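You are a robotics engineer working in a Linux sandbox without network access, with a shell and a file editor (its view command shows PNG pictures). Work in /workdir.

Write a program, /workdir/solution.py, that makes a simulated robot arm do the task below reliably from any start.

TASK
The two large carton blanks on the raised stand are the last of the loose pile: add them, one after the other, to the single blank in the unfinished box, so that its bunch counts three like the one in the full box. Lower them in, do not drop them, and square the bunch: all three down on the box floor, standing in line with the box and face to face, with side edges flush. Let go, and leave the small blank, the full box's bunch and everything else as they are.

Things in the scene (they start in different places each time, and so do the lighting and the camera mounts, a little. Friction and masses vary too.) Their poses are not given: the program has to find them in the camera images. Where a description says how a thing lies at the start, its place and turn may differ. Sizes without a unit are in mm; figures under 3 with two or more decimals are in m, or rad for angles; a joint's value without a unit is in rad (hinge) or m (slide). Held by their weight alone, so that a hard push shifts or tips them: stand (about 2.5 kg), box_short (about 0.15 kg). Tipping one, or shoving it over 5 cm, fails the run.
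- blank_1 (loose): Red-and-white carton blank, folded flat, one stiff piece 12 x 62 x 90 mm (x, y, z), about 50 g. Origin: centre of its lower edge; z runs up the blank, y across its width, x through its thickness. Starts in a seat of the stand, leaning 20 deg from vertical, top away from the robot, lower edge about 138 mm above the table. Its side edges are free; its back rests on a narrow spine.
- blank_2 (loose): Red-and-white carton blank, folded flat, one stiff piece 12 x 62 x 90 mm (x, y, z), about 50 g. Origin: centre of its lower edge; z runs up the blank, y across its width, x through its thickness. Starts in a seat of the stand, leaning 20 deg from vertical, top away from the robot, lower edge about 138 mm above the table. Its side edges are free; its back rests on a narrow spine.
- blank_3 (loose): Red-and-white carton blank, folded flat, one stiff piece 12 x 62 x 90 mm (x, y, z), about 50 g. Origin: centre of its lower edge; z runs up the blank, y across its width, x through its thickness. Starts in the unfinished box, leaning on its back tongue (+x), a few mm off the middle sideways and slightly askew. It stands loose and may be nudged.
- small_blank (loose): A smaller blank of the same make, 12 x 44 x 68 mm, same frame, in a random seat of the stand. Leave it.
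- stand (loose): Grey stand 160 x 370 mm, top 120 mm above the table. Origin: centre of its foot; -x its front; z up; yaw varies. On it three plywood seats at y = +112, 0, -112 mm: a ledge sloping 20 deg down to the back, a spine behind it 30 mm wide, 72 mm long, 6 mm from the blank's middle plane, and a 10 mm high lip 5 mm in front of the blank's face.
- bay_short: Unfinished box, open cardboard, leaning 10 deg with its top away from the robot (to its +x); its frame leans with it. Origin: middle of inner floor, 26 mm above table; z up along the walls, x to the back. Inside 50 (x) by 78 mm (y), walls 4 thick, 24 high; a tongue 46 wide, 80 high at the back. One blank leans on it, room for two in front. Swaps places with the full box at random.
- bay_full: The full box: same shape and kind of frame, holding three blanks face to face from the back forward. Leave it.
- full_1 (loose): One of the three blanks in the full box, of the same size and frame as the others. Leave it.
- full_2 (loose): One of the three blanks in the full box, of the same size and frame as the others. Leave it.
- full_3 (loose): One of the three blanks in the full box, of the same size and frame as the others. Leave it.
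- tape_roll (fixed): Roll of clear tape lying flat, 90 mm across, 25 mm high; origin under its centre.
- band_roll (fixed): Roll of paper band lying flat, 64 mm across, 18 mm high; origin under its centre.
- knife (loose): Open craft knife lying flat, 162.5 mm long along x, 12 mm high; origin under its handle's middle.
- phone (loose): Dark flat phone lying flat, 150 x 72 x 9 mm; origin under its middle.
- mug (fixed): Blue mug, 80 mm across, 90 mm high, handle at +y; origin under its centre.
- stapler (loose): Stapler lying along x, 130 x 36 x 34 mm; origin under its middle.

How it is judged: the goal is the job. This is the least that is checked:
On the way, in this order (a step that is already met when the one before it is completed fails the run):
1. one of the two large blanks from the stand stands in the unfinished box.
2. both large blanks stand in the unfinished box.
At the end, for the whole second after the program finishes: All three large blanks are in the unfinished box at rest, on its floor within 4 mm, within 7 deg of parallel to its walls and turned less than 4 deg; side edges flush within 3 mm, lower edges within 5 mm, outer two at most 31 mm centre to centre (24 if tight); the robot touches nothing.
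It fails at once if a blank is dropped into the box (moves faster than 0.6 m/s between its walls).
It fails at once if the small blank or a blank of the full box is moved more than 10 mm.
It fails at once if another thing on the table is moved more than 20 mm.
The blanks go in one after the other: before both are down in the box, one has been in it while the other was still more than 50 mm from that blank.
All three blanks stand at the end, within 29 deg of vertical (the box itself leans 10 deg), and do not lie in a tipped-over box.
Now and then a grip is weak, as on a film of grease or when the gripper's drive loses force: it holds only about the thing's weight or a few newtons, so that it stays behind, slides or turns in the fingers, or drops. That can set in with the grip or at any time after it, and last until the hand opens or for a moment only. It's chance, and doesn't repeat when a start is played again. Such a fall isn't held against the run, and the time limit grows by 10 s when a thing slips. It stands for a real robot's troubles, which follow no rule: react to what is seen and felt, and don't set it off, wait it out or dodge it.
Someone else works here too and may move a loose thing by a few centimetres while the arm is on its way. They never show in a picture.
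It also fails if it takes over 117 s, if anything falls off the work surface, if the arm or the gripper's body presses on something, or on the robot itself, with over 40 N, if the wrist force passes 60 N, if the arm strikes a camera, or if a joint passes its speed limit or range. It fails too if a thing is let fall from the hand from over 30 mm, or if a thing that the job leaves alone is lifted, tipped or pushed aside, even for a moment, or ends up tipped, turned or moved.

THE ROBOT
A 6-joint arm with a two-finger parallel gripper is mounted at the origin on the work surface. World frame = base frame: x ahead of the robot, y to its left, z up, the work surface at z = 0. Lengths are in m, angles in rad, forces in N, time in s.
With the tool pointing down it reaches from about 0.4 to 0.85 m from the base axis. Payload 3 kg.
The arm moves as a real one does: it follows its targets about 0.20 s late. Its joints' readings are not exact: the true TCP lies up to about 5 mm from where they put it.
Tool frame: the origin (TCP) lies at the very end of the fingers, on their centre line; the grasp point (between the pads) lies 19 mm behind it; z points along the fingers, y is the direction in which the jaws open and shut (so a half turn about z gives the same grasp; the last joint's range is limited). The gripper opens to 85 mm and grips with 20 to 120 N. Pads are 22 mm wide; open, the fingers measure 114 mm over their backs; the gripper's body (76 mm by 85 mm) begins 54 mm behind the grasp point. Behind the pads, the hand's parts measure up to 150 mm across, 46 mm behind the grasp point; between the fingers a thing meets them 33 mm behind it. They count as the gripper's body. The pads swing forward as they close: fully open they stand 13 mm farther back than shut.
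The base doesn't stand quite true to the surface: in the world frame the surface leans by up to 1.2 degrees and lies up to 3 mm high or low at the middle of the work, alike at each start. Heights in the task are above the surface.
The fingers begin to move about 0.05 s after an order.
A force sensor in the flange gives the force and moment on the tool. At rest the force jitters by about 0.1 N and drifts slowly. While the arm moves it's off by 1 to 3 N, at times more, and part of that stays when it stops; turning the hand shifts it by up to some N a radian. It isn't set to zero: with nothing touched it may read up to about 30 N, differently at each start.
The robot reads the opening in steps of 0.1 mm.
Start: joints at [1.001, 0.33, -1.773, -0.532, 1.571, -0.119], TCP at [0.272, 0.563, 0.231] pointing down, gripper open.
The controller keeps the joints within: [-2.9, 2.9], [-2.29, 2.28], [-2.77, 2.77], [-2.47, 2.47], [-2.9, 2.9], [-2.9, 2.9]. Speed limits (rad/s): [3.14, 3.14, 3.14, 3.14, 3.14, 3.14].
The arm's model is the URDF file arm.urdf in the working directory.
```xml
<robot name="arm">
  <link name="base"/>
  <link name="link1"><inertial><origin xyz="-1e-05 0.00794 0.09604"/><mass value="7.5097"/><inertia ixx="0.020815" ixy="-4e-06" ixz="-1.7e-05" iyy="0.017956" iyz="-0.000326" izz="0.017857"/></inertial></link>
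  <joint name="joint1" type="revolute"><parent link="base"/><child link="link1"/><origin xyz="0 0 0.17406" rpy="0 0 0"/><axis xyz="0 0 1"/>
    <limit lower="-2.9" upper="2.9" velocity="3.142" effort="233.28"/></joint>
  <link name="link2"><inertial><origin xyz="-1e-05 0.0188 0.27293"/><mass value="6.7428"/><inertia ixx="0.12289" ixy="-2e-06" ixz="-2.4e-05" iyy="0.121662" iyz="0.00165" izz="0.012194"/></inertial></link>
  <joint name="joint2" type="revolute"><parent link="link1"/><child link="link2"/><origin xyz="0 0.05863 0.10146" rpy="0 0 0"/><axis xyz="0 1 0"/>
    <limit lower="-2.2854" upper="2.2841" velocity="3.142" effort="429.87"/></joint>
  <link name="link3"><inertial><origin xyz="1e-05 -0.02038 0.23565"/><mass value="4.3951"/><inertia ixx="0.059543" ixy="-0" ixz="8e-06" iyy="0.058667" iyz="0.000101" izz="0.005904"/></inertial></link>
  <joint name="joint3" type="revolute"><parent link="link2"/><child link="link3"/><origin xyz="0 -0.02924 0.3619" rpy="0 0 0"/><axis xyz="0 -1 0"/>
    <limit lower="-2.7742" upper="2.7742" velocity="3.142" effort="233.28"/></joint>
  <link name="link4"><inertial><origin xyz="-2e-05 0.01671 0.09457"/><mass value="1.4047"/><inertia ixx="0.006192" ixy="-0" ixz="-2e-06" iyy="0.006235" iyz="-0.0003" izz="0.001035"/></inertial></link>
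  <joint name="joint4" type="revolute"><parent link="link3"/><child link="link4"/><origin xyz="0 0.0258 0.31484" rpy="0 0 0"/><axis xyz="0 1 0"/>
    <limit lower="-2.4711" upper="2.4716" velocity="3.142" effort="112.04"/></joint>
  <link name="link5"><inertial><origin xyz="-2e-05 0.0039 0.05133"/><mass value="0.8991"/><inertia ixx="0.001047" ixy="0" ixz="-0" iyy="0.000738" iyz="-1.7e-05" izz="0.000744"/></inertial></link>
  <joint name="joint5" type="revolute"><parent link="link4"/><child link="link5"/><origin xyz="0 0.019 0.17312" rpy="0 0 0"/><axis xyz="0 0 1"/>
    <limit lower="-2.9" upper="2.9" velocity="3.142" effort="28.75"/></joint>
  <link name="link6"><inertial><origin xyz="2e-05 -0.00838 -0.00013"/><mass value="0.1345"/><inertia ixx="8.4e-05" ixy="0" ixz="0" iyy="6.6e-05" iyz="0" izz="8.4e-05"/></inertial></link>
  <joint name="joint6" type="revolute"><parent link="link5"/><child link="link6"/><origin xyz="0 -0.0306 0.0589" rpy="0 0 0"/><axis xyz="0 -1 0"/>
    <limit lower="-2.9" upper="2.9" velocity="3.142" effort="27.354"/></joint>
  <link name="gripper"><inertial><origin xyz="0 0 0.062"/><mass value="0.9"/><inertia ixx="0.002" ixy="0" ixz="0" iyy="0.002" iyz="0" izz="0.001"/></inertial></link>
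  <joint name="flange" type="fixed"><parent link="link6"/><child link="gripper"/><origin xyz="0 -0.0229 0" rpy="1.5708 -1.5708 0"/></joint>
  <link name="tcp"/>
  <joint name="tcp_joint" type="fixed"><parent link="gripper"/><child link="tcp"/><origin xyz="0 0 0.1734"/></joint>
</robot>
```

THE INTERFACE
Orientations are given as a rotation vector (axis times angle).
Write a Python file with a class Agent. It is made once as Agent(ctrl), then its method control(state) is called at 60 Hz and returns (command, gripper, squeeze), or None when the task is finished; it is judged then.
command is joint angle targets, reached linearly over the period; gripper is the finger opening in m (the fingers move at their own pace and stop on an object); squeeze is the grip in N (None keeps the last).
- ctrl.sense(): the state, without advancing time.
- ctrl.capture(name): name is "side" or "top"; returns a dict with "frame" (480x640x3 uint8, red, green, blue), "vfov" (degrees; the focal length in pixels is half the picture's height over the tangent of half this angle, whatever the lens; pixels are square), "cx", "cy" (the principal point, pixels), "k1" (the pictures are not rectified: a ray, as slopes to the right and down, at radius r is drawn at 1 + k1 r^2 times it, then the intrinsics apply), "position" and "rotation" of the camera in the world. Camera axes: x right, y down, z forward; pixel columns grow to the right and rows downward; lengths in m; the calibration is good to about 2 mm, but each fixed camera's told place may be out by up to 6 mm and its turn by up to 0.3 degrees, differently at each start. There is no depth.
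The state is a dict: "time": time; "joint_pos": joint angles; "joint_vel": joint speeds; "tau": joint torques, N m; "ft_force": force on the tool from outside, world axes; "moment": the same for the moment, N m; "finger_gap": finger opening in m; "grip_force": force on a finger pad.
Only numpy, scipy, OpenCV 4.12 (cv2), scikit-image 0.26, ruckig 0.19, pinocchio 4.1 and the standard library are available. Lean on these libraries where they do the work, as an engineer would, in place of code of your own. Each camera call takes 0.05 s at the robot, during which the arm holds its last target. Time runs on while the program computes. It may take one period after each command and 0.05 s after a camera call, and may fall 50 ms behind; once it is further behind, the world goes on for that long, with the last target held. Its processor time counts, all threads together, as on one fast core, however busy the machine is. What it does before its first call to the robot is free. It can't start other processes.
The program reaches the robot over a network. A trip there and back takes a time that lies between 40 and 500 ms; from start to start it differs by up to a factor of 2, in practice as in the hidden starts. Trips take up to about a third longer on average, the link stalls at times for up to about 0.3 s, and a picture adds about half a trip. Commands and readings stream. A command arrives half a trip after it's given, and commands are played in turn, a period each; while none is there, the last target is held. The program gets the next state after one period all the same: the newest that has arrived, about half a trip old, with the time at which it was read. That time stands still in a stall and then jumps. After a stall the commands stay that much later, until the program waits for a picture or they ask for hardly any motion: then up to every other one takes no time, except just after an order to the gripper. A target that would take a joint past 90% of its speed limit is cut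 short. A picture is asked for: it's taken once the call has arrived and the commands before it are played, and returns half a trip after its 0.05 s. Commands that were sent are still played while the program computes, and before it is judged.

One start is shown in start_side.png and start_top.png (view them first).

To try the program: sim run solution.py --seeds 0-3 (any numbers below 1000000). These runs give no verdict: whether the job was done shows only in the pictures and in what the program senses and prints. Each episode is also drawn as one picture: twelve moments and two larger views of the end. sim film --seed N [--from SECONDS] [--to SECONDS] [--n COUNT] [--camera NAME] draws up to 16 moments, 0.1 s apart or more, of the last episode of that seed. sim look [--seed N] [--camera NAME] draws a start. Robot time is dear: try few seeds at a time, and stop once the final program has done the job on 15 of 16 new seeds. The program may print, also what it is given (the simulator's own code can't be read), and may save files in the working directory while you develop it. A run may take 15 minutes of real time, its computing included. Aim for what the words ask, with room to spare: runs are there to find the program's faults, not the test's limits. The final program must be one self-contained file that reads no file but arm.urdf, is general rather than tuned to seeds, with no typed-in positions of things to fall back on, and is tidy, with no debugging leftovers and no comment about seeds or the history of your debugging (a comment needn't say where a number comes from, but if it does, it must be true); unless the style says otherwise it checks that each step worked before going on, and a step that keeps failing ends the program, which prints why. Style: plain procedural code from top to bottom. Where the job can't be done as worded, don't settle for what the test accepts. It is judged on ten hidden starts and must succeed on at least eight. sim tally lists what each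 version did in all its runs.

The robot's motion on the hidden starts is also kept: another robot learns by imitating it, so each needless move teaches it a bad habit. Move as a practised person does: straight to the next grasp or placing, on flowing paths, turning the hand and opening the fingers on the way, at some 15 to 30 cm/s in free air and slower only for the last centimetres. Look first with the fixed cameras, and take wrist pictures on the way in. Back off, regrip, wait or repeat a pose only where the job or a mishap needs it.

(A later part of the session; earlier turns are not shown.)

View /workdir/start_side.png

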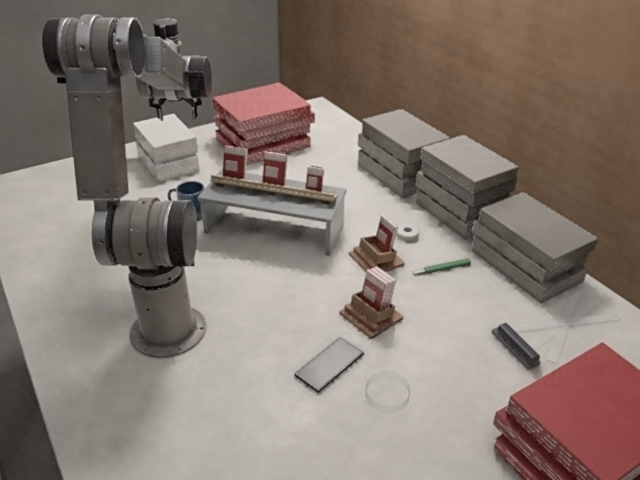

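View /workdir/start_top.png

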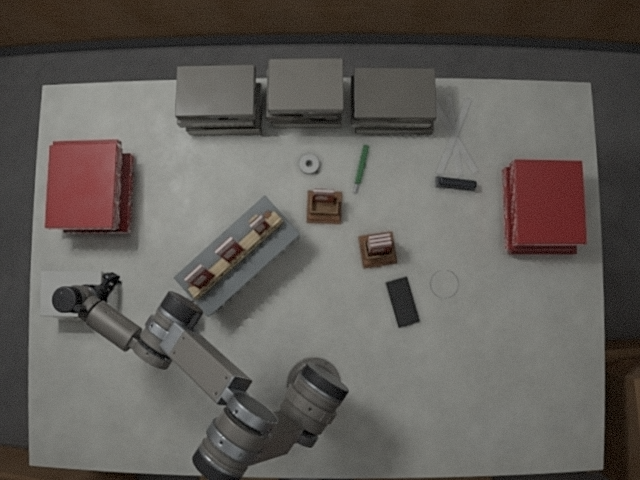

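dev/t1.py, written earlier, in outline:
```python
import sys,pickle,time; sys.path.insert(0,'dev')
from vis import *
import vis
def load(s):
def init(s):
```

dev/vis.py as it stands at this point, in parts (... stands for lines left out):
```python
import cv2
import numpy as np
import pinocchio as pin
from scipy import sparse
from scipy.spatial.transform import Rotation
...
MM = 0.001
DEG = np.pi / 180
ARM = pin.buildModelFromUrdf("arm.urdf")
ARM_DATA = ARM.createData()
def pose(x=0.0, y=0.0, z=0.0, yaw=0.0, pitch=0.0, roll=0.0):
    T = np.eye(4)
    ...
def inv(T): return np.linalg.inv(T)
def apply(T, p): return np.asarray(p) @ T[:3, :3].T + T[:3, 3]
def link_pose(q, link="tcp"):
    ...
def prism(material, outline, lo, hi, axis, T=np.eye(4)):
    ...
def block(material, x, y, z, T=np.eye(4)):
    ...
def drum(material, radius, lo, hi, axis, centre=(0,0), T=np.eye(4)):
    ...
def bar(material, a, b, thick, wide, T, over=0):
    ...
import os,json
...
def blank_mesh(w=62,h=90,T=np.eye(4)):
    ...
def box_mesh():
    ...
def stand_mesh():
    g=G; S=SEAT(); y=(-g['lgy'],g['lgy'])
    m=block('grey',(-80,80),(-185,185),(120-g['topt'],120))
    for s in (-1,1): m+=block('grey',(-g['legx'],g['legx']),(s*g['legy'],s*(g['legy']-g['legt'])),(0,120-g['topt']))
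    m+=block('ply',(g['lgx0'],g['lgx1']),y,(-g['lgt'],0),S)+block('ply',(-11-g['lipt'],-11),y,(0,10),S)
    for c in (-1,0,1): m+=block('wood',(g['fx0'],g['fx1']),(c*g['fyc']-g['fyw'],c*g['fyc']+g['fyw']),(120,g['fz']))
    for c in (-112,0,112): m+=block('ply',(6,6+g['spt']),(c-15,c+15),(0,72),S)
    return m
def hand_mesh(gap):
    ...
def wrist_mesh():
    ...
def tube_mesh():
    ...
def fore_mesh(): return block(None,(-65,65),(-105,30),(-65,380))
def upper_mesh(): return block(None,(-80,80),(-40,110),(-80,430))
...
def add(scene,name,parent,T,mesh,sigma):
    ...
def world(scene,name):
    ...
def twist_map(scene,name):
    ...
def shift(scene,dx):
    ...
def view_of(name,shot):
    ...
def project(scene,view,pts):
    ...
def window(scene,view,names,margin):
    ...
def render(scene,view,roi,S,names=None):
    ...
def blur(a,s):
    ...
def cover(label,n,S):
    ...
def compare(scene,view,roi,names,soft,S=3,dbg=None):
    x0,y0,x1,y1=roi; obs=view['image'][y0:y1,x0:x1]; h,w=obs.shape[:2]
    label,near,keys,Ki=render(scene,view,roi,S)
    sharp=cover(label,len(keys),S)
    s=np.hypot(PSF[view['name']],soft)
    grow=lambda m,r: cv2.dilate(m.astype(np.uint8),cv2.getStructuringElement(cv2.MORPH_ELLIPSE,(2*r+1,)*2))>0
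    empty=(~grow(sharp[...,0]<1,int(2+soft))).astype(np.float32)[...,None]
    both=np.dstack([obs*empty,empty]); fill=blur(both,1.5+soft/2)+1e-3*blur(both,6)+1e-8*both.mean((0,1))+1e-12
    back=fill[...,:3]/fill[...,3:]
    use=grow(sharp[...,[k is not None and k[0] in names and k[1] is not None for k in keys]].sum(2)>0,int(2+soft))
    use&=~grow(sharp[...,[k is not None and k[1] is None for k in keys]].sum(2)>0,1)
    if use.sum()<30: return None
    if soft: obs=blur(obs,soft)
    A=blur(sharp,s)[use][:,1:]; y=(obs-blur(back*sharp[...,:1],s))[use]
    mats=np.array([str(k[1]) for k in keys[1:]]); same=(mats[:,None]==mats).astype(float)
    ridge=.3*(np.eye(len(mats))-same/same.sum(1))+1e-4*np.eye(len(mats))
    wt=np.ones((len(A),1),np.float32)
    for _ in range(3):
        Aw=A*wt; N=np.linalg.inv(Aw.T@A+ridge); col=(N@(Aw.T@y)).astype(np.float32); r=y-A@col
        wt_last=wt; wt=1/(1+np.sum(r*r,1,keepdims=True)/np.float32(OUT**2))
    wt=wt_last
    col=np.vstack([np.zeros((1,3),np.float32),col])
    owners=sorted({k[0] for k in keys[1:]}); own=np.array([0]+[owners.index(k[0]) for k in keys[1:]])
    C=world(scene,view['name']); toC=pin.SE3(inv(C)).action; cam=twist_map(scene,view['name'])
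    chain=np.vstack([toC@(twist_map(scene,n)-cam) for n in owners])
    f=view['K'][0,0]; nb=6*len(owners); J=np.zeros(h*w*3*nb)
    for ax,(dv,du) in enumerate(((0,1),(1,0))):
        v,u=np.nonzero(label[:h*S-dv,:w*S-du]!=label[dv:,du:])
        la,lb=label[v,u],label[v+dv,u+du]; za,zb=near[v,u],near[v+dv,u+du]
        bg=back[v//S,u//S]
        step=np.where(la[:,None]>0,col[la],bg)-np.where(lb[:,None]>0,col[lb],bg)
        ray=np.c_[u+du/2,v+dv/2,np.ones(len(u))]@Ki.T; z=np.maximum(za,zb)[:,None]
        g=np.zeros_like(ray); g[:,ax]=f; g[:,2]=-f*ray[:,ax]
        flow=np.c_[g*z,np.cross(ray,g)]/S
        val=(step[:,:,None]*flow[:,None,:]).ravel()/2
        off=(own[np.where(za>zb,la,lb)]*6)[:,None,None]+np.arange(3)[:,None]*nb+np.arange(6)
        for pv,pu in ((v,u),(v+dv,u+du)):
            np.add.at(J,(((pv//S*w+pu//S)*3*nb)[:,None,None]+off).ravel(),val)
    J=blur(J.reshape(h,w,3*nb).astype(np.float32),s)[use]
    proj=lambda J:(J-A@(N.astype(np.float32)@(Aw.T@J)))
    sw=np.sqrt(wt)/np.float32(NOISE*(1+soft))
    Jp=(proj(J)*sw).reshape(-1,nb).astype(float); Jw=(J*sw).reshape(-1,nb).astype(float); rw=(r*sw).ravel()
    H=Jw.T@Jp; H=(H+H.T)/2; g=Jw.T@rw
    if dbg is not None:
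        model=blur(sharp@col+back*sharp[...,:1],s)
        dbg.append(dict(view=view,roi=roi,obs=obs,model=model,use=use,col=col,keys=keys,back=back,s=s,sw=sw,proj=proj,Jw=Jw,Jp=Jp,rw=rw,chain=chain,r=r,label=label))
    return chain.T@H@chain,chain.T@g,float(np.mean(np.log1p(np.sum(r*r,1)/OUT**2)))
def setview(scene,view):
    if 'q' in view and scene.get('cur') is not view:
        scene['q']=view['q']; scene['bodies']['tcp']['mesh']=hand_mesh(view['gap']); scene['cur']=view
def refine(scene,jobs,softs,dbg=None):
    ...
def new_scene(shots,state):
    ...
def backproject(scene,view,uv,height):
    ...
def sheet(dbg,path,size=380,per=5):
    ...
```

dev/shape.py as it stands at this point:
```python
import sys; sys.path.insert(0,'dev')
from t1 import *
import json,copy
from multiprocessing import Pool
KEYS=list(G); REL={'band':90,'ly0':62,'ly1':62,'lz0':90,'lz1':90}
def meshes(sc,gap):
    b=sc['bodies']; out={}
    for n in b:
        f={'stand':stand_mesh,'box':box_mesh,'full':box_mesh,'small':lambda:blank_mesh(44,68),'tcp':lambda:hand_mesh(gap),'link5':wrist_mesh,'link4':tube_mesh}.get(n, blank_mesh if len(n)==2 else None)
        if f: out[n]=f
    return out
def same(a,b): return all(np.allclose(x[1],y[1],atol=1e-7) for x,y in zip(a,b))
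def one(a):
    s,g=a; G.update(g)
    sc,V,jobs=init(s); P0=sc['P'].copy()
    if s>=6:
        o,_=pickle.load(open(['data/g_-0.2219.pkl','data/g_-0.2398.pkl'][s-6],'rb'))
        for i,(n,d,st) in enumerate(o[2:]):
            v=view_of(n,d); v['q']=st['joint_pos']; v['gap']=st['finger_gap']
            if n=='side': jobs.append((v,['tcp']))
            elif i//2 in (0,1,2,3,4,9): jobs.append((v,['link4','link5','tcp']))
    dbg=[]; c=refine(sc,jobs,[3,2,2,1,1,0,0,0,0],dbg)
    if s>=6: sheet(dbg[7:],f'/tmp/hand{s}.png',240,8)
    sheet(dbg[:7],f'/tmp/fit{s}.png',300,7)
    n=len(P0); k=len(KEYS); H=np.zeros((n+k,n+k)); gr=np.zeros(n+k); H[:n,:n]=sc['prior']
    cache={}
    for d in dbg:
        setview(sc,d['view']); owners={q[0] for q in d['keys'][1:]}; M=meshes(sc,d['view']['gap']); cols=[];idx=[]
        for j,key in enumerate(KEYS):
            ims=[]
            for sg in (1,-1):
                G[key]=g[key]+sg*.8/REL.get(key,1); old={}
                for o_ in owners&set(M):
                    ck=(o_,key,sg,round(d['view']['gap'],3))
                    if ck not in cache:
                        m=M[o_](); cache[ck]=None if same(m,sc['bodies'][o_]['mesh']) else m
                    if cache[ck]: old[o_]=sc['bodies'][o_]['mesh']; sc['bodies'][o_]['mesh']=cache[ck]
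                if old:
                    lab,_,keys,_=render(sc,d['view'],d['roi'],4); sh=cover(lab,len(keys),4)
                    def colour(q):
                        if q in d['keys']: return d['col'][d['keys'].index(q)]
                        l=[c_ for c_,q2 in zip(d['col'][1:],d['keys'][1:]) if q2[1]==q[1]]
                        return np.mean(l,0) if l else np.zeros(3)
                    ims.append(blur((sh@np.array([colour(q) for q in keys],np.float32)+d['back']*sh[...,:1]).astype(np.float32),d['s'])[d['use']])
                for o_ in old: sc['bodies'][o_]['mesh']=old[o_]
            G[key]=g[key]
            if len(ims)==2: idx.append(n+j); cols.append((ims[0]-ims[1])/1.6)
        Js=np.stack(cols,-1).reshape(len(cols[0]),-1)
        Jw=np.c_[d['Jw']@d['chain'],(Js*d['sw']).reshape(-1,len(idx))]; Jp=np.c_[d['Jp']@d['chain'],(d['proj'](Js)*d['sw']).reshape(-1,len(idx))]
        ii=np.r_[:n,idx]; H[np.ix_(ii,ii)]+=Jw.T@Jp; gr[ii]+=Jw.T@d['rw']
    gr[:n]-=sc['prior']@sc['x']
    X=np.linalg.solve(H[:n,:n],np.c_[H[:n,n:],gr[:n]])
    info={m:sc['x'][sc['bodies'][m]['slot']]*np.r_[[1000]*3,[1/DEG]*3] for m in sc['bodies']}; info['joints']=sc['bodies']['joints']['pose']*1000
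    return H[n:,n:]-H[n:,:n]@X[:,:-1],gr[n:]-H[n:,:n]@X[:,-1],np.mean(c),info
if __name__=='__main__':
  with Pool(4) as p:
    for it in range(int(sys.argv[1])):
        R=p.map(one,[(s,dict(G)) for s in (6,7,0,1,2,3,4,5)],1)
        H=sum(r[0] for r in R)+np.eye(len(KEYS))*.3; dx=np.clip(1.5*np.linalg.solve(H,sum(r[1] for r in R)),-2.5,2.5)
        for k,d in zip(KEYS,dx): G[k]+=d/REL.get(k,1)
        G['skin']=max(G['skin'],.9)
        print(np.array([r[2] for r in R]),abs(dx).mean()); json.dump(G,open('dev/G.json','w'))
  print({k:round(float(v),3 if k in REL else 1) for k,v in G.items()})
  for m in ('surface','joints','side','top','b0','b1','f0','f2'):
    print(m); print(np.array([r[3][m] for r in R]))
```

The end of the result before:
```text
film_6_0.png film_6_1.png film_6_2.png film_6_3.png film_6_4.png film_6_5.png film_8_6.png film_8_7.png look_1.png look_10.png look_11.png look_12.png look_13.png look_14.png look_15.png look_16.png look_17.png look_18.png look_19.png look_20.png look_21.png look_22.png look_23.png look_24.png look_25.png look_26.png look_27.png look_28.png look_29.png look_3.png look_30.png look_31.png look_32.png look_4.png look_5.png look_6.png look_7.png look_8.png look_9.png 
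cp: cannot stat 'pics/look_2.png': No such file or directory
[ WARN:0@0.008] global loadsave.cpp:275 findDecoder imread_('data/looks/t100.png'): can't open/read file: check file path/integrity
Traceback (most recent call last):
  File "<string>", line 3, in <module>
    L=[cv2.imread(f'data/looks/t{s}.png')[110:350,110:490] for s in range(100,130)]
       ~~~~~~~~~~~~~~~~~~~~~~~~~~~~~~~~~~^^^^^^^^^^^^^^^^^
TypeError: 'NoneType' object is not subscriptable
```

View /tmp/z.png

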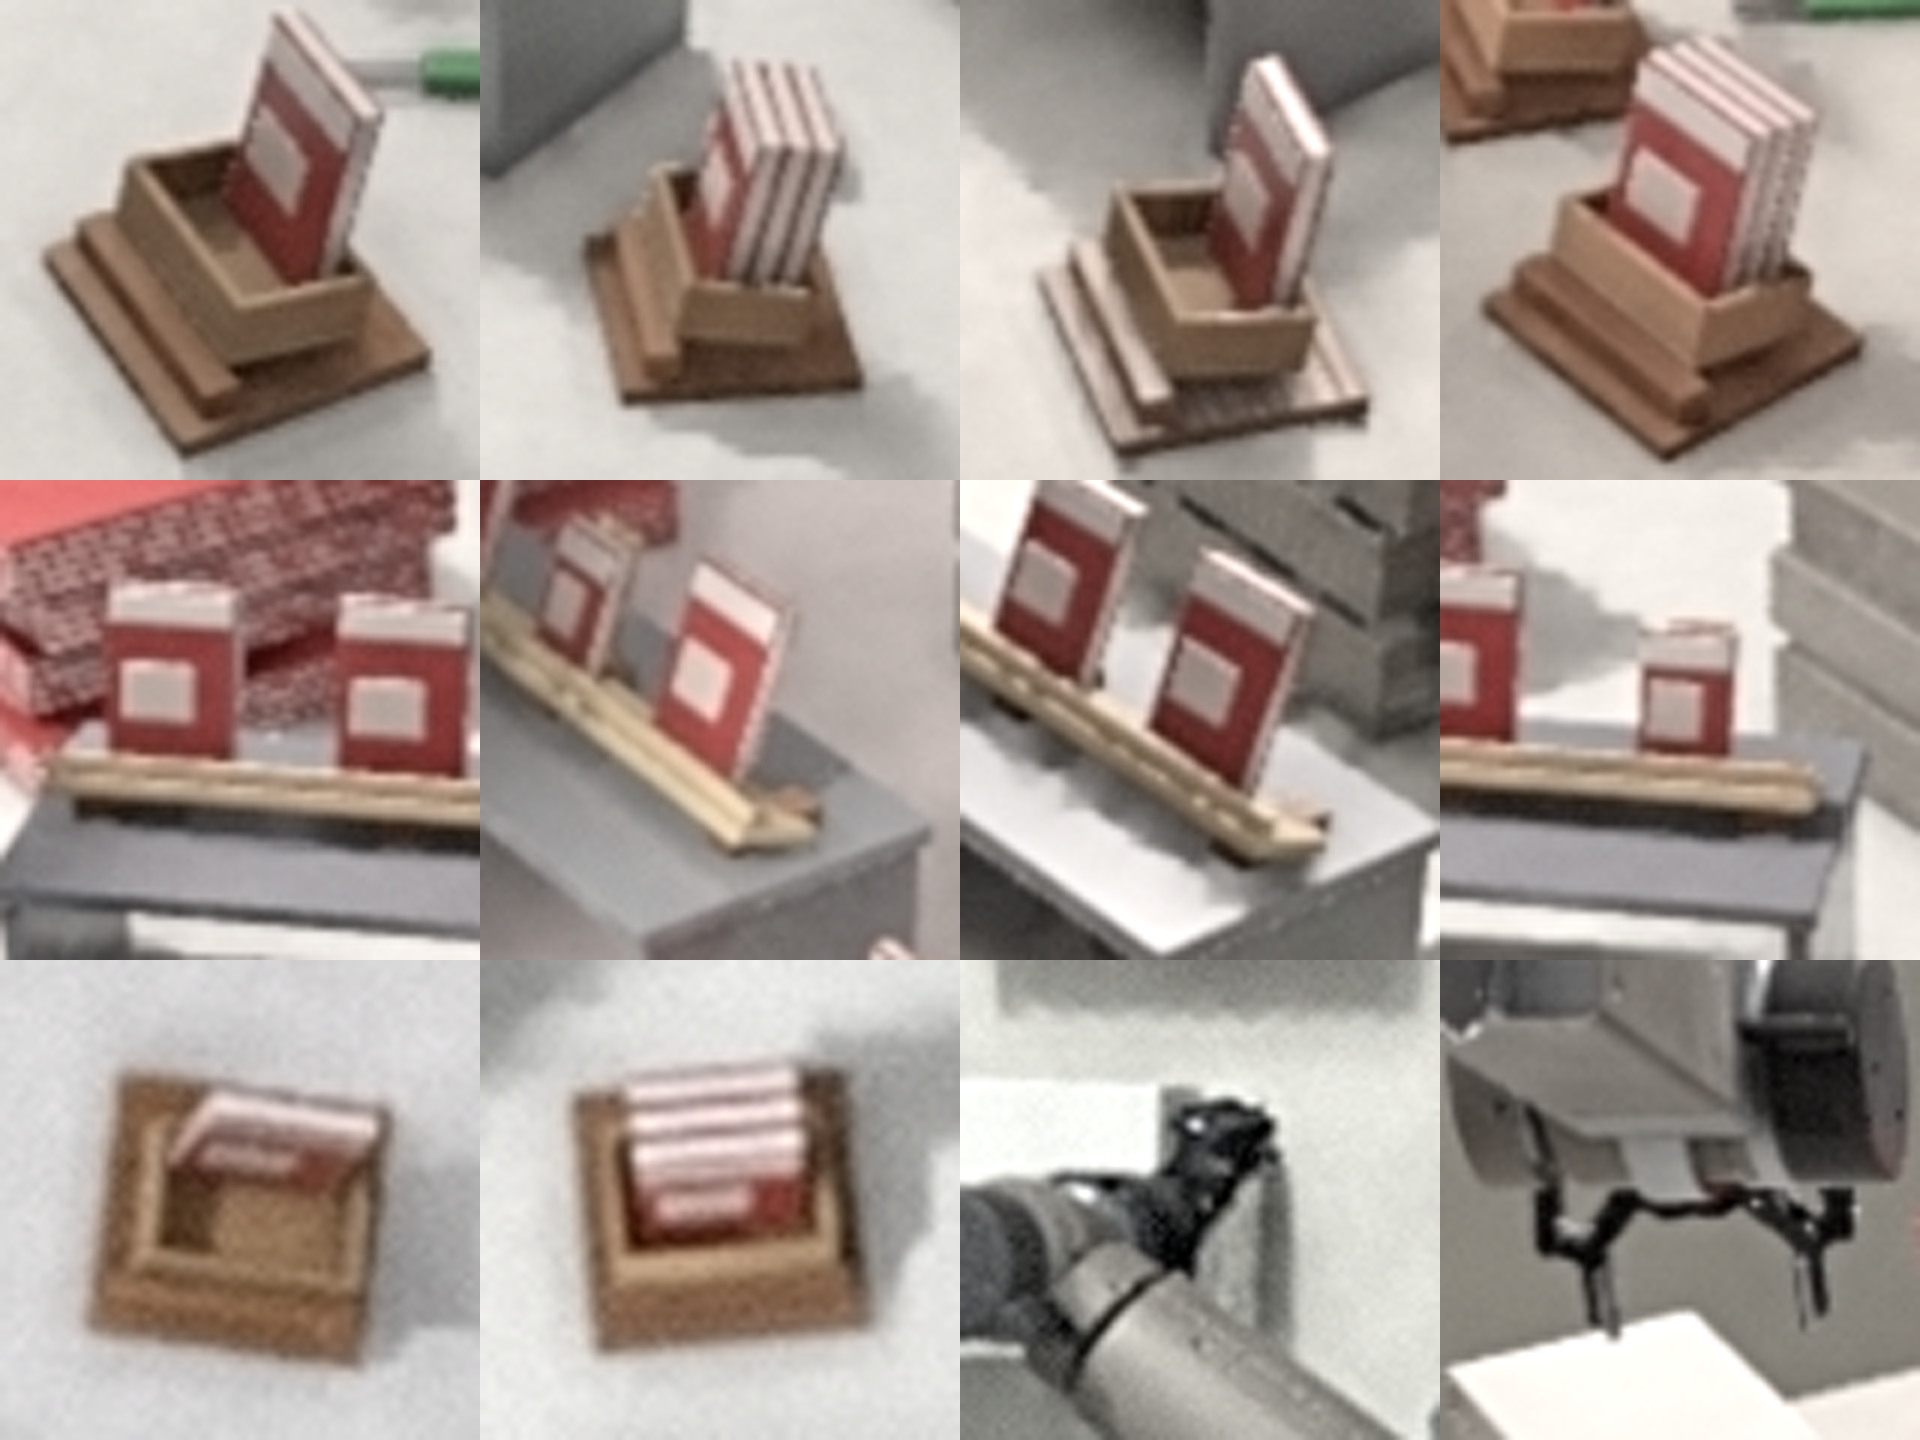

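```bash
cd /workdir; for i in $(seq 3 32); do mv pics/look_$i.png data/looks/t$((i+97)).png; done; python3 -c "
import cv2,numpy as np
L=[cv2.imread(f'data/looks/t{s}.png')[110:350,110:490] for s in range(100,130)]
cv2.imwrite('/tmp/looks.png',np.clip(np.vstack([np.hstack(L[i:i+5]) for i in range(0,30,5)])*1.3,0,255).astype(np.uint8))"
```

View /tmp/looks.png

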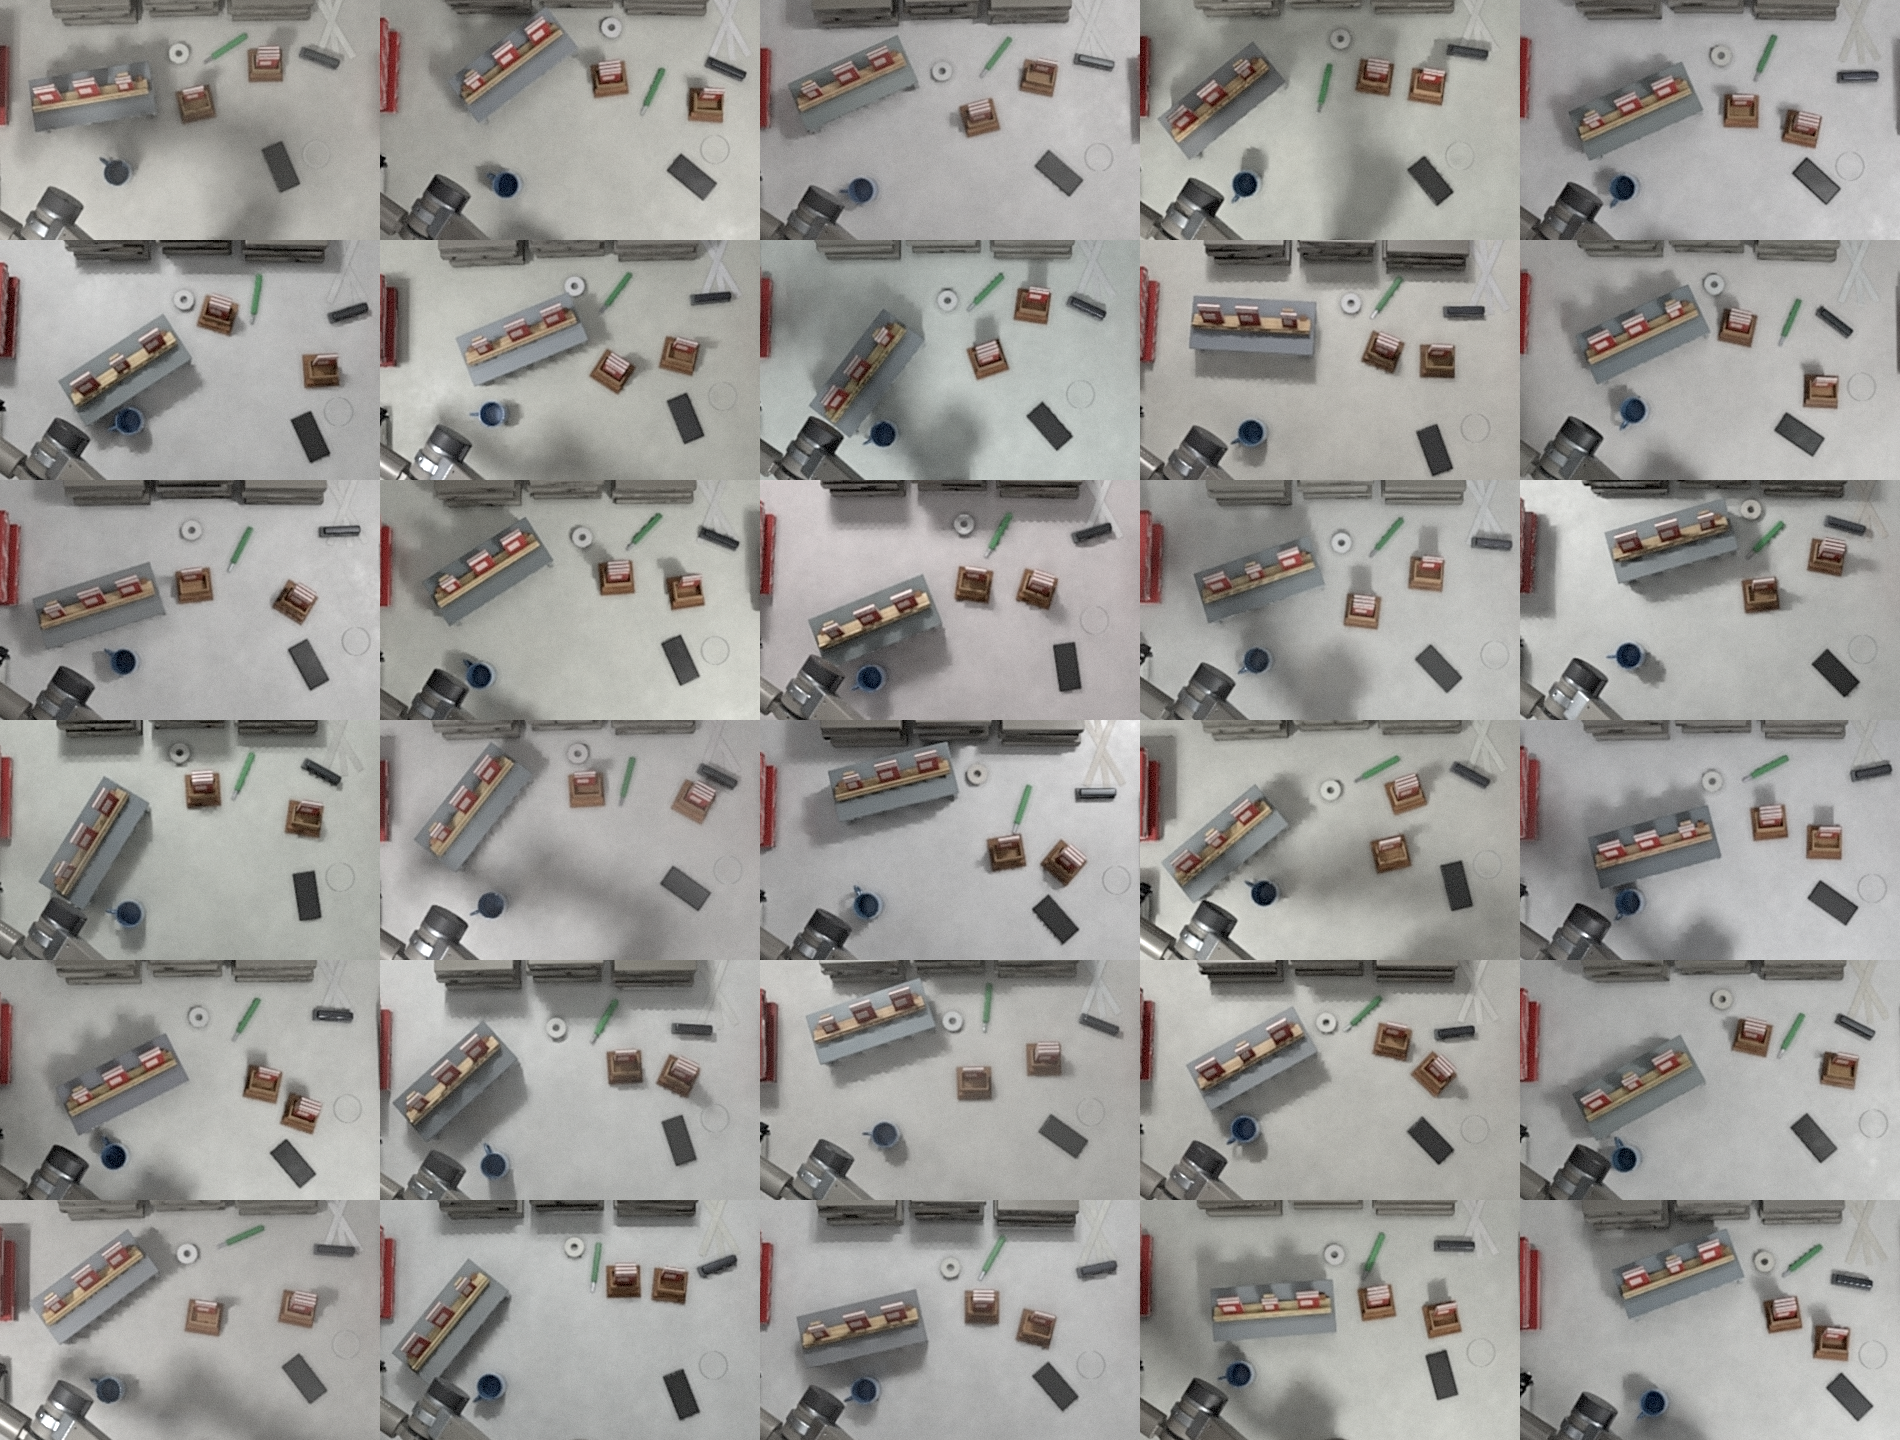

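```bash
cd /workdir; export OPENBLAS_NUM_THREADS=1; cat > dev/psf.py <<'E'
import sys; sys.path.insert(0,'dev')
from t1 import *
D=[]
for s in range(6):
    sc,V,jobs=init(s); refine(sc,jobs,[3,2,2,1,1,0,0,0]); D.append((sc,jobs))
for ps in (.5,.6,.7,.8,.9,1.,1.1,1.3):
    PSF['top']=PSF['side']=ps; out={'top':[],'side':[]}
    for sc,jobs in D:
        for v,n in jobs:
            if n[0] in('box','full'):
                dbg=[]; compare(sc,v,window(sc,v,n,6),n,0,3,dbg); out[v['name']].append(np.sqrt((dbg[0]['r']**2).mean(0)))
    print(ps,{k:np.mean(v,0) for k,v in out.items()})
col={}
for sc,jobs in D:
    for v,n in jobs:
        dbg=[]; compare(sc,v,window(sc,v,n,6),n,0,3,dbg); d=dbg[0]
        for i,k in enumerate(d['keys']):
            if k and k[0] in n and (d['label']==i).sum()>300: col.setdefault((v['name'],k[1]),[]).append(np.linalg.inv(MIX)@d['col'][i])
for k,v in col.items(): print(k,np.median(v,0))
E
python3 dev/psf.py
```

```text
0.5 {'top': array([9.47, 2.61, 2.4 ], dtype=float32), 'side': array([11.02,  3.61,  2.44], dtype=float32)}
0.6 {'top': array([8.78, 2.4 , 2.19], dtype=float32), 'side': array([10.47,  3.32,  2.26], dtype=float32)}
0.7 {'top': array([8.35, 2.22, 2.02], dtype=float32), 'side': array([10.25,  3.1 ,  2.12], dtype=float32)}
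0.8 {'top': array([8.12, 2.07, 1.87], dtype=float32), 'side': array([10.24,  2.9 ,  2.  ], dtype=float32)}
0.9 {'top': array([8.07, 1.92, 1.75], dtype=float32), 'side': array([10.38,  2.72,  1.89], dtype=float32)}
1.0 {'top': array([8.16, 1.79, 1.63], dtype=float32), 'side': array([10.63,  2.56,  1.78], dtype=float32)}
1.1 {'top': array([8.4 , 1.66, 1.53], dtype=float32), 'side': array([10.97,  2.4 ,  1.68], dtype=float32)}
1.3 {'top': array([9.23, 1.43, 1.38], dtype=float32), 'side': array([11.78,  2.13,  1.51], dtype=float32)}
('side', 'grey') [90.82 88.85 90.86]
('side', 'ply') [126.56 120.23 104.37]
('side', 'wood') [90.16 71.07 59.06]
('side', 'red') [98.36 47.83 42.95]
('side', 'white') [175.66 162.41 156.34]
('side', 'card') [107.66  79.25  64.32]
('top', 'grey') [85.82 88.62 92.49]
('top', 'ply') [89.87 80.19 62.78]
('top', 'wood') [69.54 50.27 37.74]
('top', 'white') [175.31 170.24 168.44]
('top', 'red') [64.41 26.86 22.26]
('top', 'card') [92.97 75.67 58.46]
('top', 'metal') [67.86 67.   65.89]
('top', None) [95.82 92.49 89.04]
('top', 'cap') [33.29 32.23 32.49]
('top', 'black') [23.38 23.04 23.67]
```

```bash
cd /workdir; export OPENBLAS_NUM_THREADS=1; sed -i 's/for ps in (.5,.6,.7,.8,.9,1.,1.1,1.3)/for ps in (1.5,1.7,1.9,2.2,2.6)/' dev/psf.py; python3 dev/psf.py | head -5
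```

```text
1.5 {'top': array([10.36,  1.27,  1.28], dtype=float32), 'side': array([12.65,  1.92,  1.38], dtype=float32)}
1.7 {'top': array([11.38,  1.18,  1.24], dtype=float32), 'side': array([13.52,  1.77,  1.29], dtype=float32)}
1.9 {'top': array([12.24,  1.15,  1.25], dtype=float32), 'side': array([14.35,  1.71,  1.25], dtype=float32)}
2.2 {'top': array([13.31,  1.22,  1.33], dtype=float32), 'side': array([15.45,  1.77,  1.28], dtype=float32)}
2.6 {'top': array([14.37,  1.42,  1.52], dtype=float32), 'side': array([16.69,  2.05,  1.41], dtype=float32)}
```

```bash
cd /workdir; export OPENBLAS_NUM_THREADS=1; python3 - <<'E'
s=open('dev/vis.py').read()
a=s.index("PSF={"); b=s.index("def setview")
s=s[:a]+'''CHANNELS=((slice(0,1),.8,12.),(slice(1,3),1.9,3.5))
def grow(m,r): return cv2.dilate(m.astype(np.uint8),cv2.getStructuringElement(cv2.MORPH_ELLIPSE,(2*r+1,)*2))>0
def compare(scene,view,roi,names,soft,S=3,dbg=None):
    x0,y0,x1,y1=roi; image=view['image'][y0:y1,x0:x1]; h,w=image.shape[:2]
    label,near,keys,Ki=render(scene,view,roi,S)
    sharp=cover(label,len(keys),S)
    use=grow(sharp[...,[k is not None and k[0] in names and k[1] is not None for k in keys]].sum(2)>0,int(2+soft))
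    use&=~grow(sharp[...,[k is not None and k[1] is None for k in keys]].sum(2)>0,1)
    if use.sum()<30: return None
    mats=np.array([str(k[1]) for k in keys[1:]]); same=(mats[:,None]==mats).astype(float)
    ridge=.3*(np.eye(len(mats))-same/same.sum(1))+1e-4*np.eye(len(mats))
    owners=sorted({k[0] for k in keys[1:]}); own=np.array([0]+[owners.index(k[0]) for k in keys[1:]])
    C=world(scene,view['name']); toC=pin.SE3(inv(C)).action; cam=twist_map(scene,view['name'])
    chain=np.vstack([toC@(twist_map(scene,n)-cam) for n in owners])
    f=view['K'][0,0]; nb=6*len(owners); edges=[]
    for ax,(dv,du) in enumerate(((0,1),(1,0))):
        v,u=np.nonzero(label[:h*S-dv,:w*S-du]!=label[dv:,du:])
        la,lb=label[v,u],label[v+dv,u+du]; za,zb=near[v,u],near[v+dv,u+du]
        ray=np.c_[u+du/2,v+dv/2,np.ones(len(u))]@Ki.T; z=np.maximum(za,zb)[:,None]
        g=np.zeros_like(ray); g[:,ax]=f; g[:,2]=-f*ray[:,ax]
        flow=np.c_[g*z,np.cross(ray,g)]/S/2
        for pv,pu in ((v,u),(v+dv,u+du)): edges.append((pv//S*w+pu//S,la,lb,own[np.where(za>zb,la,lb)],flow))
    pix,la,lb,ow,flow=map(np.concatenate,zip(*edges))
    Hs=0;gs=0;cost=0;parts=[]
    for ch,psf,noise in CHANNELS:
        obs=image[...,ch]; nc=obs.shape[2]; s=np.hypot(psf,soft)
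        empty=(~grow(sharp[...,0]<1,int(1.4+psf+soft))).astype(np.float32)[...,None]
        both=np.dstack([obs*empty,empty]); fill=blur(both,1.5+soft/2)+1e-3*blur(both,6)+1e-8*both.mean((0,1))+1e-12
        back=fill[...,:-1]/fill[...,-1:]
        if soft: obs=blur(obs,soft)
        A=blur(sharp,s)[use][:,1:]; y=(obs-blur(back*sharp[...,:1],s))[use]
        r=np.zeros_like(y)
        for _ in range(3):
            wt=1/(1+np.sum(r*r,1,keepdims=True)/np.float32(noise**2))
            Aw=A*wt; N=np.linalg.inv(Aw.T@A+ridge).astype(np.float32); col=N@(Aw.T@y); r=y-A@col
        col=np.vstack([np.zeros((1,nc),np.float32),col]); bg=back.reshape(-1,nc)[pix]
        step=np.where(la[:,None]>0,col[la],bg)-np.where(lb[:,None]>0,col[lb],bg)
        idx=(pix*nc*nb+ow*6)[:,None,None]+np.arange(nc)[:,None]*nb+np.arange(6)
        J=np.bincount(idx.ravel(),(step[:,:,None]*flow[:,None,:]).ravel(),h*w*nc*nb)
        J=blur(J.reshape(h,w,nc*nb).astype(np.float32),s)[use]
        proj=lambda J,A=A,N=N,Aw=Aw:(J-A@(N@(Aw.T@J)))
        sw=np.sqrt(wt)/np.float32(noise*1.5*s)
        Jp=(proj(J)*sw).reshape(-1,nb).astype(float); Jw=(J*sw).reshape(-1,nb).astype(float); rw=(r*sw).ravel()
        H=Jw.T@Jp; Hs=Hs+(H+H.T)/2; gs=gs+Jw.T@rw; cost+=float(np.mean(np.log1p(np.sum(r*r,1)/noise**2)))/2
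        if dbg is not None: parts.append(dict(obs=obs,model=blur(sharp@col+back*sharp[...,:1],s),col=col,back=back,s=s,sw=sw,proj=proj,Jw=Jw,Jp=Jp,rw=rw))
    if dbg is not None:
        dbg.append(dict(view=view,roi=roi,use=use,keys=keys,chain=chain,label=label,parts=parts,**{k:np.concatenate([p[k] for p in parts],-1) for k in ('obs','model','col','back')}))
    return chain.T@Hs@chain,chain.T@gs,cost
'''+s[b:]
s=s.replace("g=G; S=SEAT();","g=G; S=pose(g['lx']*MM,0,g['lz']*MM,pitch=20*DEG);")
s=s.replace("    for c in (-1,0,1): m+=","    m+=block('shade',(g['sh0'],g['sh1']),y,(120,120.3))\n    for c in (-1,0,1): m+=")
s=s.replace("spt=6,","spt=6,lx=0,lz=138,sh0=-30,sh1=20,")
open('dev/vis.py','w').write(s)
s=open('dev/shape.py').read()
s=s.replace("ims.append(blur((sh@np.array([colour(q) for q in keys],np.float32)+d['back']*sh[...,:1]).astype(np.float32),d['s'])[d['use']])",
"im=(sh@np.array([colour(q) for q in keys],np.float32)+d['back']*sh[...,:1]).astype(np.float32); ims.append(np.concatenate([blur(np.ascontiguousarray(im[...,c[0]]),c[1])[d['use']] for c in CHANNELS],1))")
a=s.index("        Js=np.stack"); b=s.index("    gr[:n]-=")
s=s[:a]+'''        for p,c in zip(d['parts'],CHANNELS):
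            Js=np.stack(cols,-1)[:,c[0]].reshape(len(cols[0]),-1)
            Jw=np.c_[p['Jw']@d['chain'],(Js*p['sw']).reshape(-1,len(idx))]; Jp=np.c_[p['Jp']@d['chain'],(p['proj'](Js)*p['sw']).reshape(-1,len(idx))]
            ii=np.r_[:n,idx]; H[np.ix_(ii,ii)]+=Jw.T@Jp; gr[ii]+=Jw.T@p['rw']
'''+s[b:]
s=s.replace("G['skin']=max(G['skin'],.9)","G['skin']=max(G['skin'],.9); G['lgt']=min(G['lgt'],12)")
open('dev/shape.py','w').write(s)
import json; g=json.load(open('dev/G.json')); g.update(lgt=8,lipt=6,fyw=12,fyc=155,fz=130,lx=0,lz=138,sz=137.5,sx=0,ry=45); json.dump(g,open('dev/G.json','w'))
E
python3 dev/shape.py 10
```

View /tmp/fit0.png

```text
multiprocessing.pool.RemoteTraceback: 
"""
Traceback (most recent call last):
  File "/workdir/dev/shape.py", line 55, in one
    return H[n:,n:]-H[n:,:n]@X[:,:-1],gr[n:]-H[n:,:n]@X[:,-1],np.mean(c),info
                                                              ~~~~~~~^^^
TypeError: unsupported operand type(s) for +: 'slice' and 'float'
"""

The above exception was the direct cause of the following exception:

Traceback (most recent call last):
  File "/workdir/dev/shape.py", line 59, in <module>
    R=p.map(one,[(s,dict(G)) for s in (6,7,0,1,2,3,4,5)],1)
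TypeError: unsupported operand type(s) for +: 'slice' and 'float'
```

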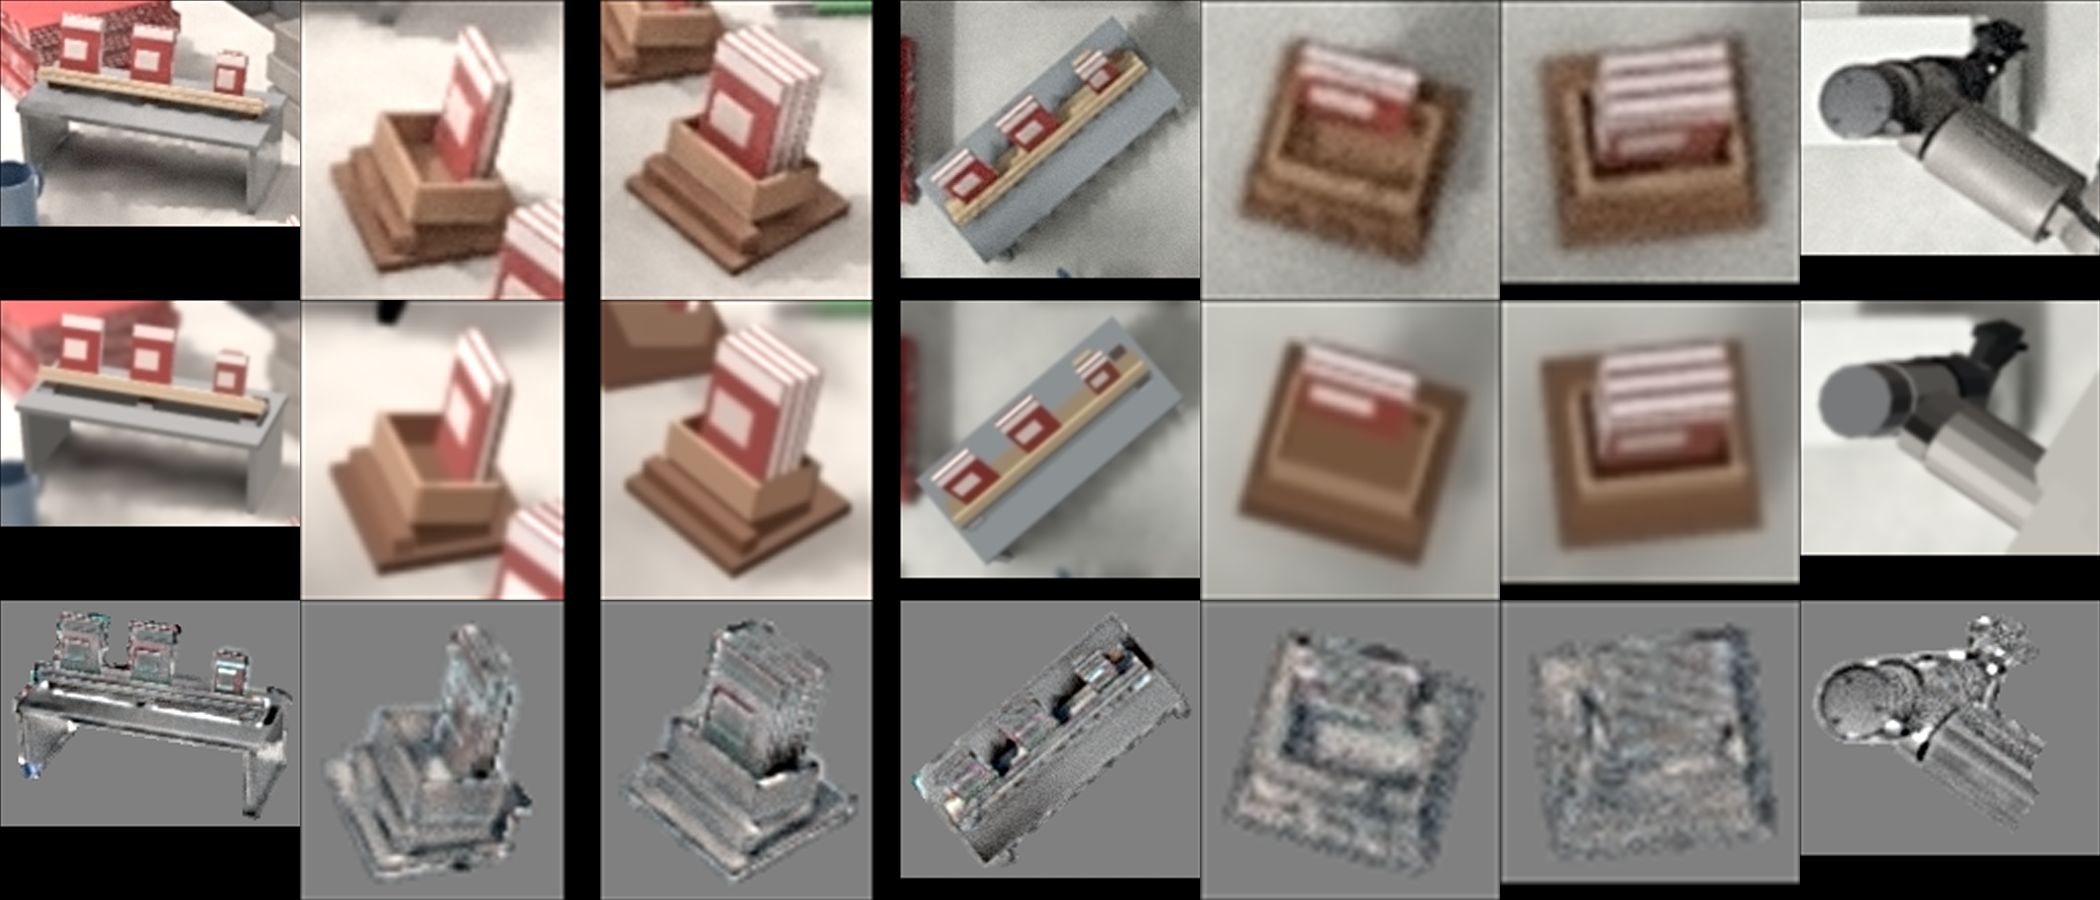

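```bash
cd /workdir; export OPENBLAS_NUM_THREADS=1; sed -i 's/dbg=\[\]; c=refine/dbg=[]; cost=refine/; s/np.mean(c),info/np.mean(cost),info/' dev/shape.py; sed -i "s/block('shade',(g\['sh0'\],g\['sh1'\]),y,(120,120.3))/block(None,(-62,10),(-178,178),(120,120.3))/; s/sh0=-30,sh1=20,//" dev/vis.py;  python3 dev/shape.py 10
```

```text
[0.23 0.25 0.29 0.29 0.26 0.31 0.26 0.3 ] 0.32498416470140484
[0.22 0.24 0.28 0.28 0.26 0.3  0.26 0.3 ] 0.254802008123981
[0.22 0.24 0.28 0.28 0.25 0.3  0.26 0.29] 0.18231071296422396
[0.22 0.24 0.28 0.27 0.25 0.29 0.25 0.29] 0.15152938015650103
[0.21 0.24 0.28 0.26 0.25 0.29 0.25 0.28] 0.11966380413547699
[0.21 0.24 0.28 0.26 0.25 0.29 0.25 0.28] 0.10971269117199493
[0.21 0.24 0.27 0.26 0.25 0.29 0.25 0.28] 0.11573767259519764
[0.21 0.24 0.27 0.26 0.25 0.29 0.25 0.28] 0.10201607120807211
[0.21 0.24 0.27 0.26 0.25 0.29 0.25 0.28] 0.082727055671928
[0.21 0.24 0.27 0.26 0.25 0.29 0.25 0.28] 0.0585463349388
{'skin': 2.0, 'band': 0.806, 'ly0': -0.183, 'ly1': 0.402, 'lz0': 0.307, 'lz1': 0.622, 'px0': -52.2, 'px1': 52.6, 'py': 54.9, 'pz': 8.7, 'bx0': -41.0, 'bx1': -27.9, 'by': 50.0, 'bz': 22.2, 'rx0': -31.7, 'rx1': 26.0, 'ry': 53.0, 'floor': 3.8, 'sx': 0.0, 'sz': 137.5, 'lgx0': -19.0, 'lgx1': 25.3, 'lgy': 174.0, 'lgt': 7.4, 'lipt': 7.7, 'topt': 9.9, 'legt': 12.2, 'legx': 73.8, 'legy': 180.8, 'spt': 8.1, 'lx': -0.3, 'lz': 138.8, 'fx0': -15.2, 'fx1': 35.0, 'fyc': 150.2, 'fyw': 11.2, 'fz': 132.3, 'gr': 36.1, 'gz': 44.6, 'g2x': 17.3, 'g2y': 34.8, 'g2z': 72.7, 'g3x': 15.9, 'g3y': 31.6, 'g3z': 95.1, 'drt': 8.6, 'drw': 8.9, 'cpt': 11.0, 'cpw': 23.8, 'cpo': 3.4, 'cps': -0.5, 'spw': 22.1, 'sgt': 11.9, 'fot': 12.5, 'fow': 11.3, 'fy': 12.4, 'fx': 7.3, 'ftip': 29.5, 'padt': 5.8, 'c5r': 29.9, 'c5m': 32.5, 'c5a': 63.3, 'c5b': 27.7, 'c5c': -23.6, 'n5r': 30.6, 'n5z': 27.3, 't4r': 33.0, 't4a': 59.0, 't4b': 172.0, 't4y': 19.3}
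surface
[[ 0.    0.   -1.08  0.64  0.13  0.  ]
 [-0.    0.   -0.2   0.68  0.65 -0.  ]
 [-0.   -0.   -1.4   0.68  0.52  0.  ]
 [ 0.   -0.   -2.81  0.34  0.52  0.  ]
 [-0.   -0.   -1.28  0.43  0.4   0.  ]
 [-0.    0.   -1.53  0.26  0.74 -0.  ]
 [ 0.   -0.   -2.37  0.56  0.1   0.  ]
 [ 0.    0.   -3.27  0.69  0.27  0.  ]]
joints
[[-2.83  2.6   0.12  3.85  3.52  0.27]
 [-1.92  4.53 -0.48  3.61  3.67 -1.35]
 [ 0.43  3.3  -0.83  1.02  2.17 -0.35]
 [-0.16  1.39 -0.3   0.88  0.63 -0.33]
 [ 0.72  1.63  0.56  0.18  1.76 -1.43]
 [-0.41  1.62 -0.27  0.28 -0.34 -0.86]
 [-1.27  1.4  -0.71  0.33  1.97  1.04]
 [-0.03  1.66 -0.25  0.58 -0.43 -0.33]]
side
[[ 4.19  1.44  0.42 -0.11 -0.24  0.17]
 [ 3.8  -0.28  2.23  0.02  0.02  0.05]
 [-2.25 -6.32 -6.33 -0.13  0.12 -0.18]
 [ 1.67 -0.28 -3.64  0.1  -0.18 -0.12]
 [-4.46 -4.89 -5.77 -0.4  -0.02 -0.05]
 [ 1.81 -5.25 -5.7  -0.06 -0.19  0.08]
 [ 0.48 -0.83  0.52  0.03  0.11 -0.18]
 [-0.94 -4.99 -1.89 -0.35  0.16  0.02]]
top
[[  2.14  -2.66  -0.39  -0.05  -0.16   0.04]
 [ -2.08  -5.21  -2.41  -0.28  -0.     0.03]
 [  7.79   6.69  -1.96   0.02  -0.19  -0.19]
 [  3.63  -0.11  -5.87   0.17   0.24   0.15]
 [  8.06   6.26   1.11   0.01  -0.31  -0.2 ]
 [  1.41   6.37  -1.3    0.15  -0.19   0.11]
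 [  3.73  -0.9  -11.12  -0.01   0.08  -0.11]
 [  7.59   3.95  -7.25   0.16  -0.26  -0.23]]
b0
[[-0.29  3.95 -0.37 -0.16 -0.14 -1.6 ]
 [ 0.98  4.63 -0.43 -0.1  -0.56 -1.64]
 [ 0.11  5.33 -0.2   0.05 -0.27 -0.03]
 [-0.12 -1.86  0.08 -0.1  -0.42 -0.31]
 [-0.15  1.54 -0.22 -0.22 -0.37 -2.88]
 [-0.34  4.02  0.23  0.16 -0.13  0.98]
 [-0.7   3.98  0.07 -0.04  0.13 -1.45]
 [-0.34  4.87 -0.05 -0.08  0.02 -0.5 ]]
b1
[[ 0.21 -3.36  0.55 -0.11 -0.26 -0.89]
 [ 0.18 -0.08  0.27 -0.2   0.31 -0.93]
 [-0.35  3.72  0.68 -0.24 -0.24  0.27]
 [ 0.08  0.74  1.18 -0.09 -0.58  0.04]
 [-0.22 -0.12  0.36 -0.21 -0.06 -1.74]
 [ 0.11 -4.04  0.63 -0.17 -0.05 -1.17]
 [-0.02 -1.37  0.41 -0.05  0.15  0.32]
 [ 0.14  2.32  0.71 -0.21 -0.   -0.27]]
f0
[[-0.93  0.98  0.09  0.1   0.27 -0.35]
 [ 0.27  1.64  0.45  0.13  0.2   0.21]
 [-0.96  0.75  0.23  0.02  0.44 -0.45]
 [-1.3   1.86  0.15 -0.01  0.18  0.04]
 [-0.08 -0.37 -0.14  0.01 -0.15  0.03]
 [-0.12  2.71  0.07  0.06  0.11  0.56]
 [-0.95  1.18  0.05  0.04  0.36  0.23]
 [-0.09  0.99  0.12 -0.02 -0.08 -0.36]]
f2
[[-0.57 -0.85  0.11  0.14 -0.05  0.01]
 [ 1.1  -0.05  0.2  -0.21 -0.3  -0.96]
 [-0.11 -0.06  0.24  0.01 -0.18 -0.11]
 [ 0.12 -1.54  0.21 -0.09 -0.55 -0.72]
 [-0.4  -0.26 -0.    0.11  0.17  0.01]
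 [ 0.85  0.24  0.08 -0.23 -0.81 -0.59]
 [-0.43 -0.67  0.25  0.04 -0.16 -0.46]
 [-0.28  0.03  0.39  0.02 -0.11 -0.29]]
```

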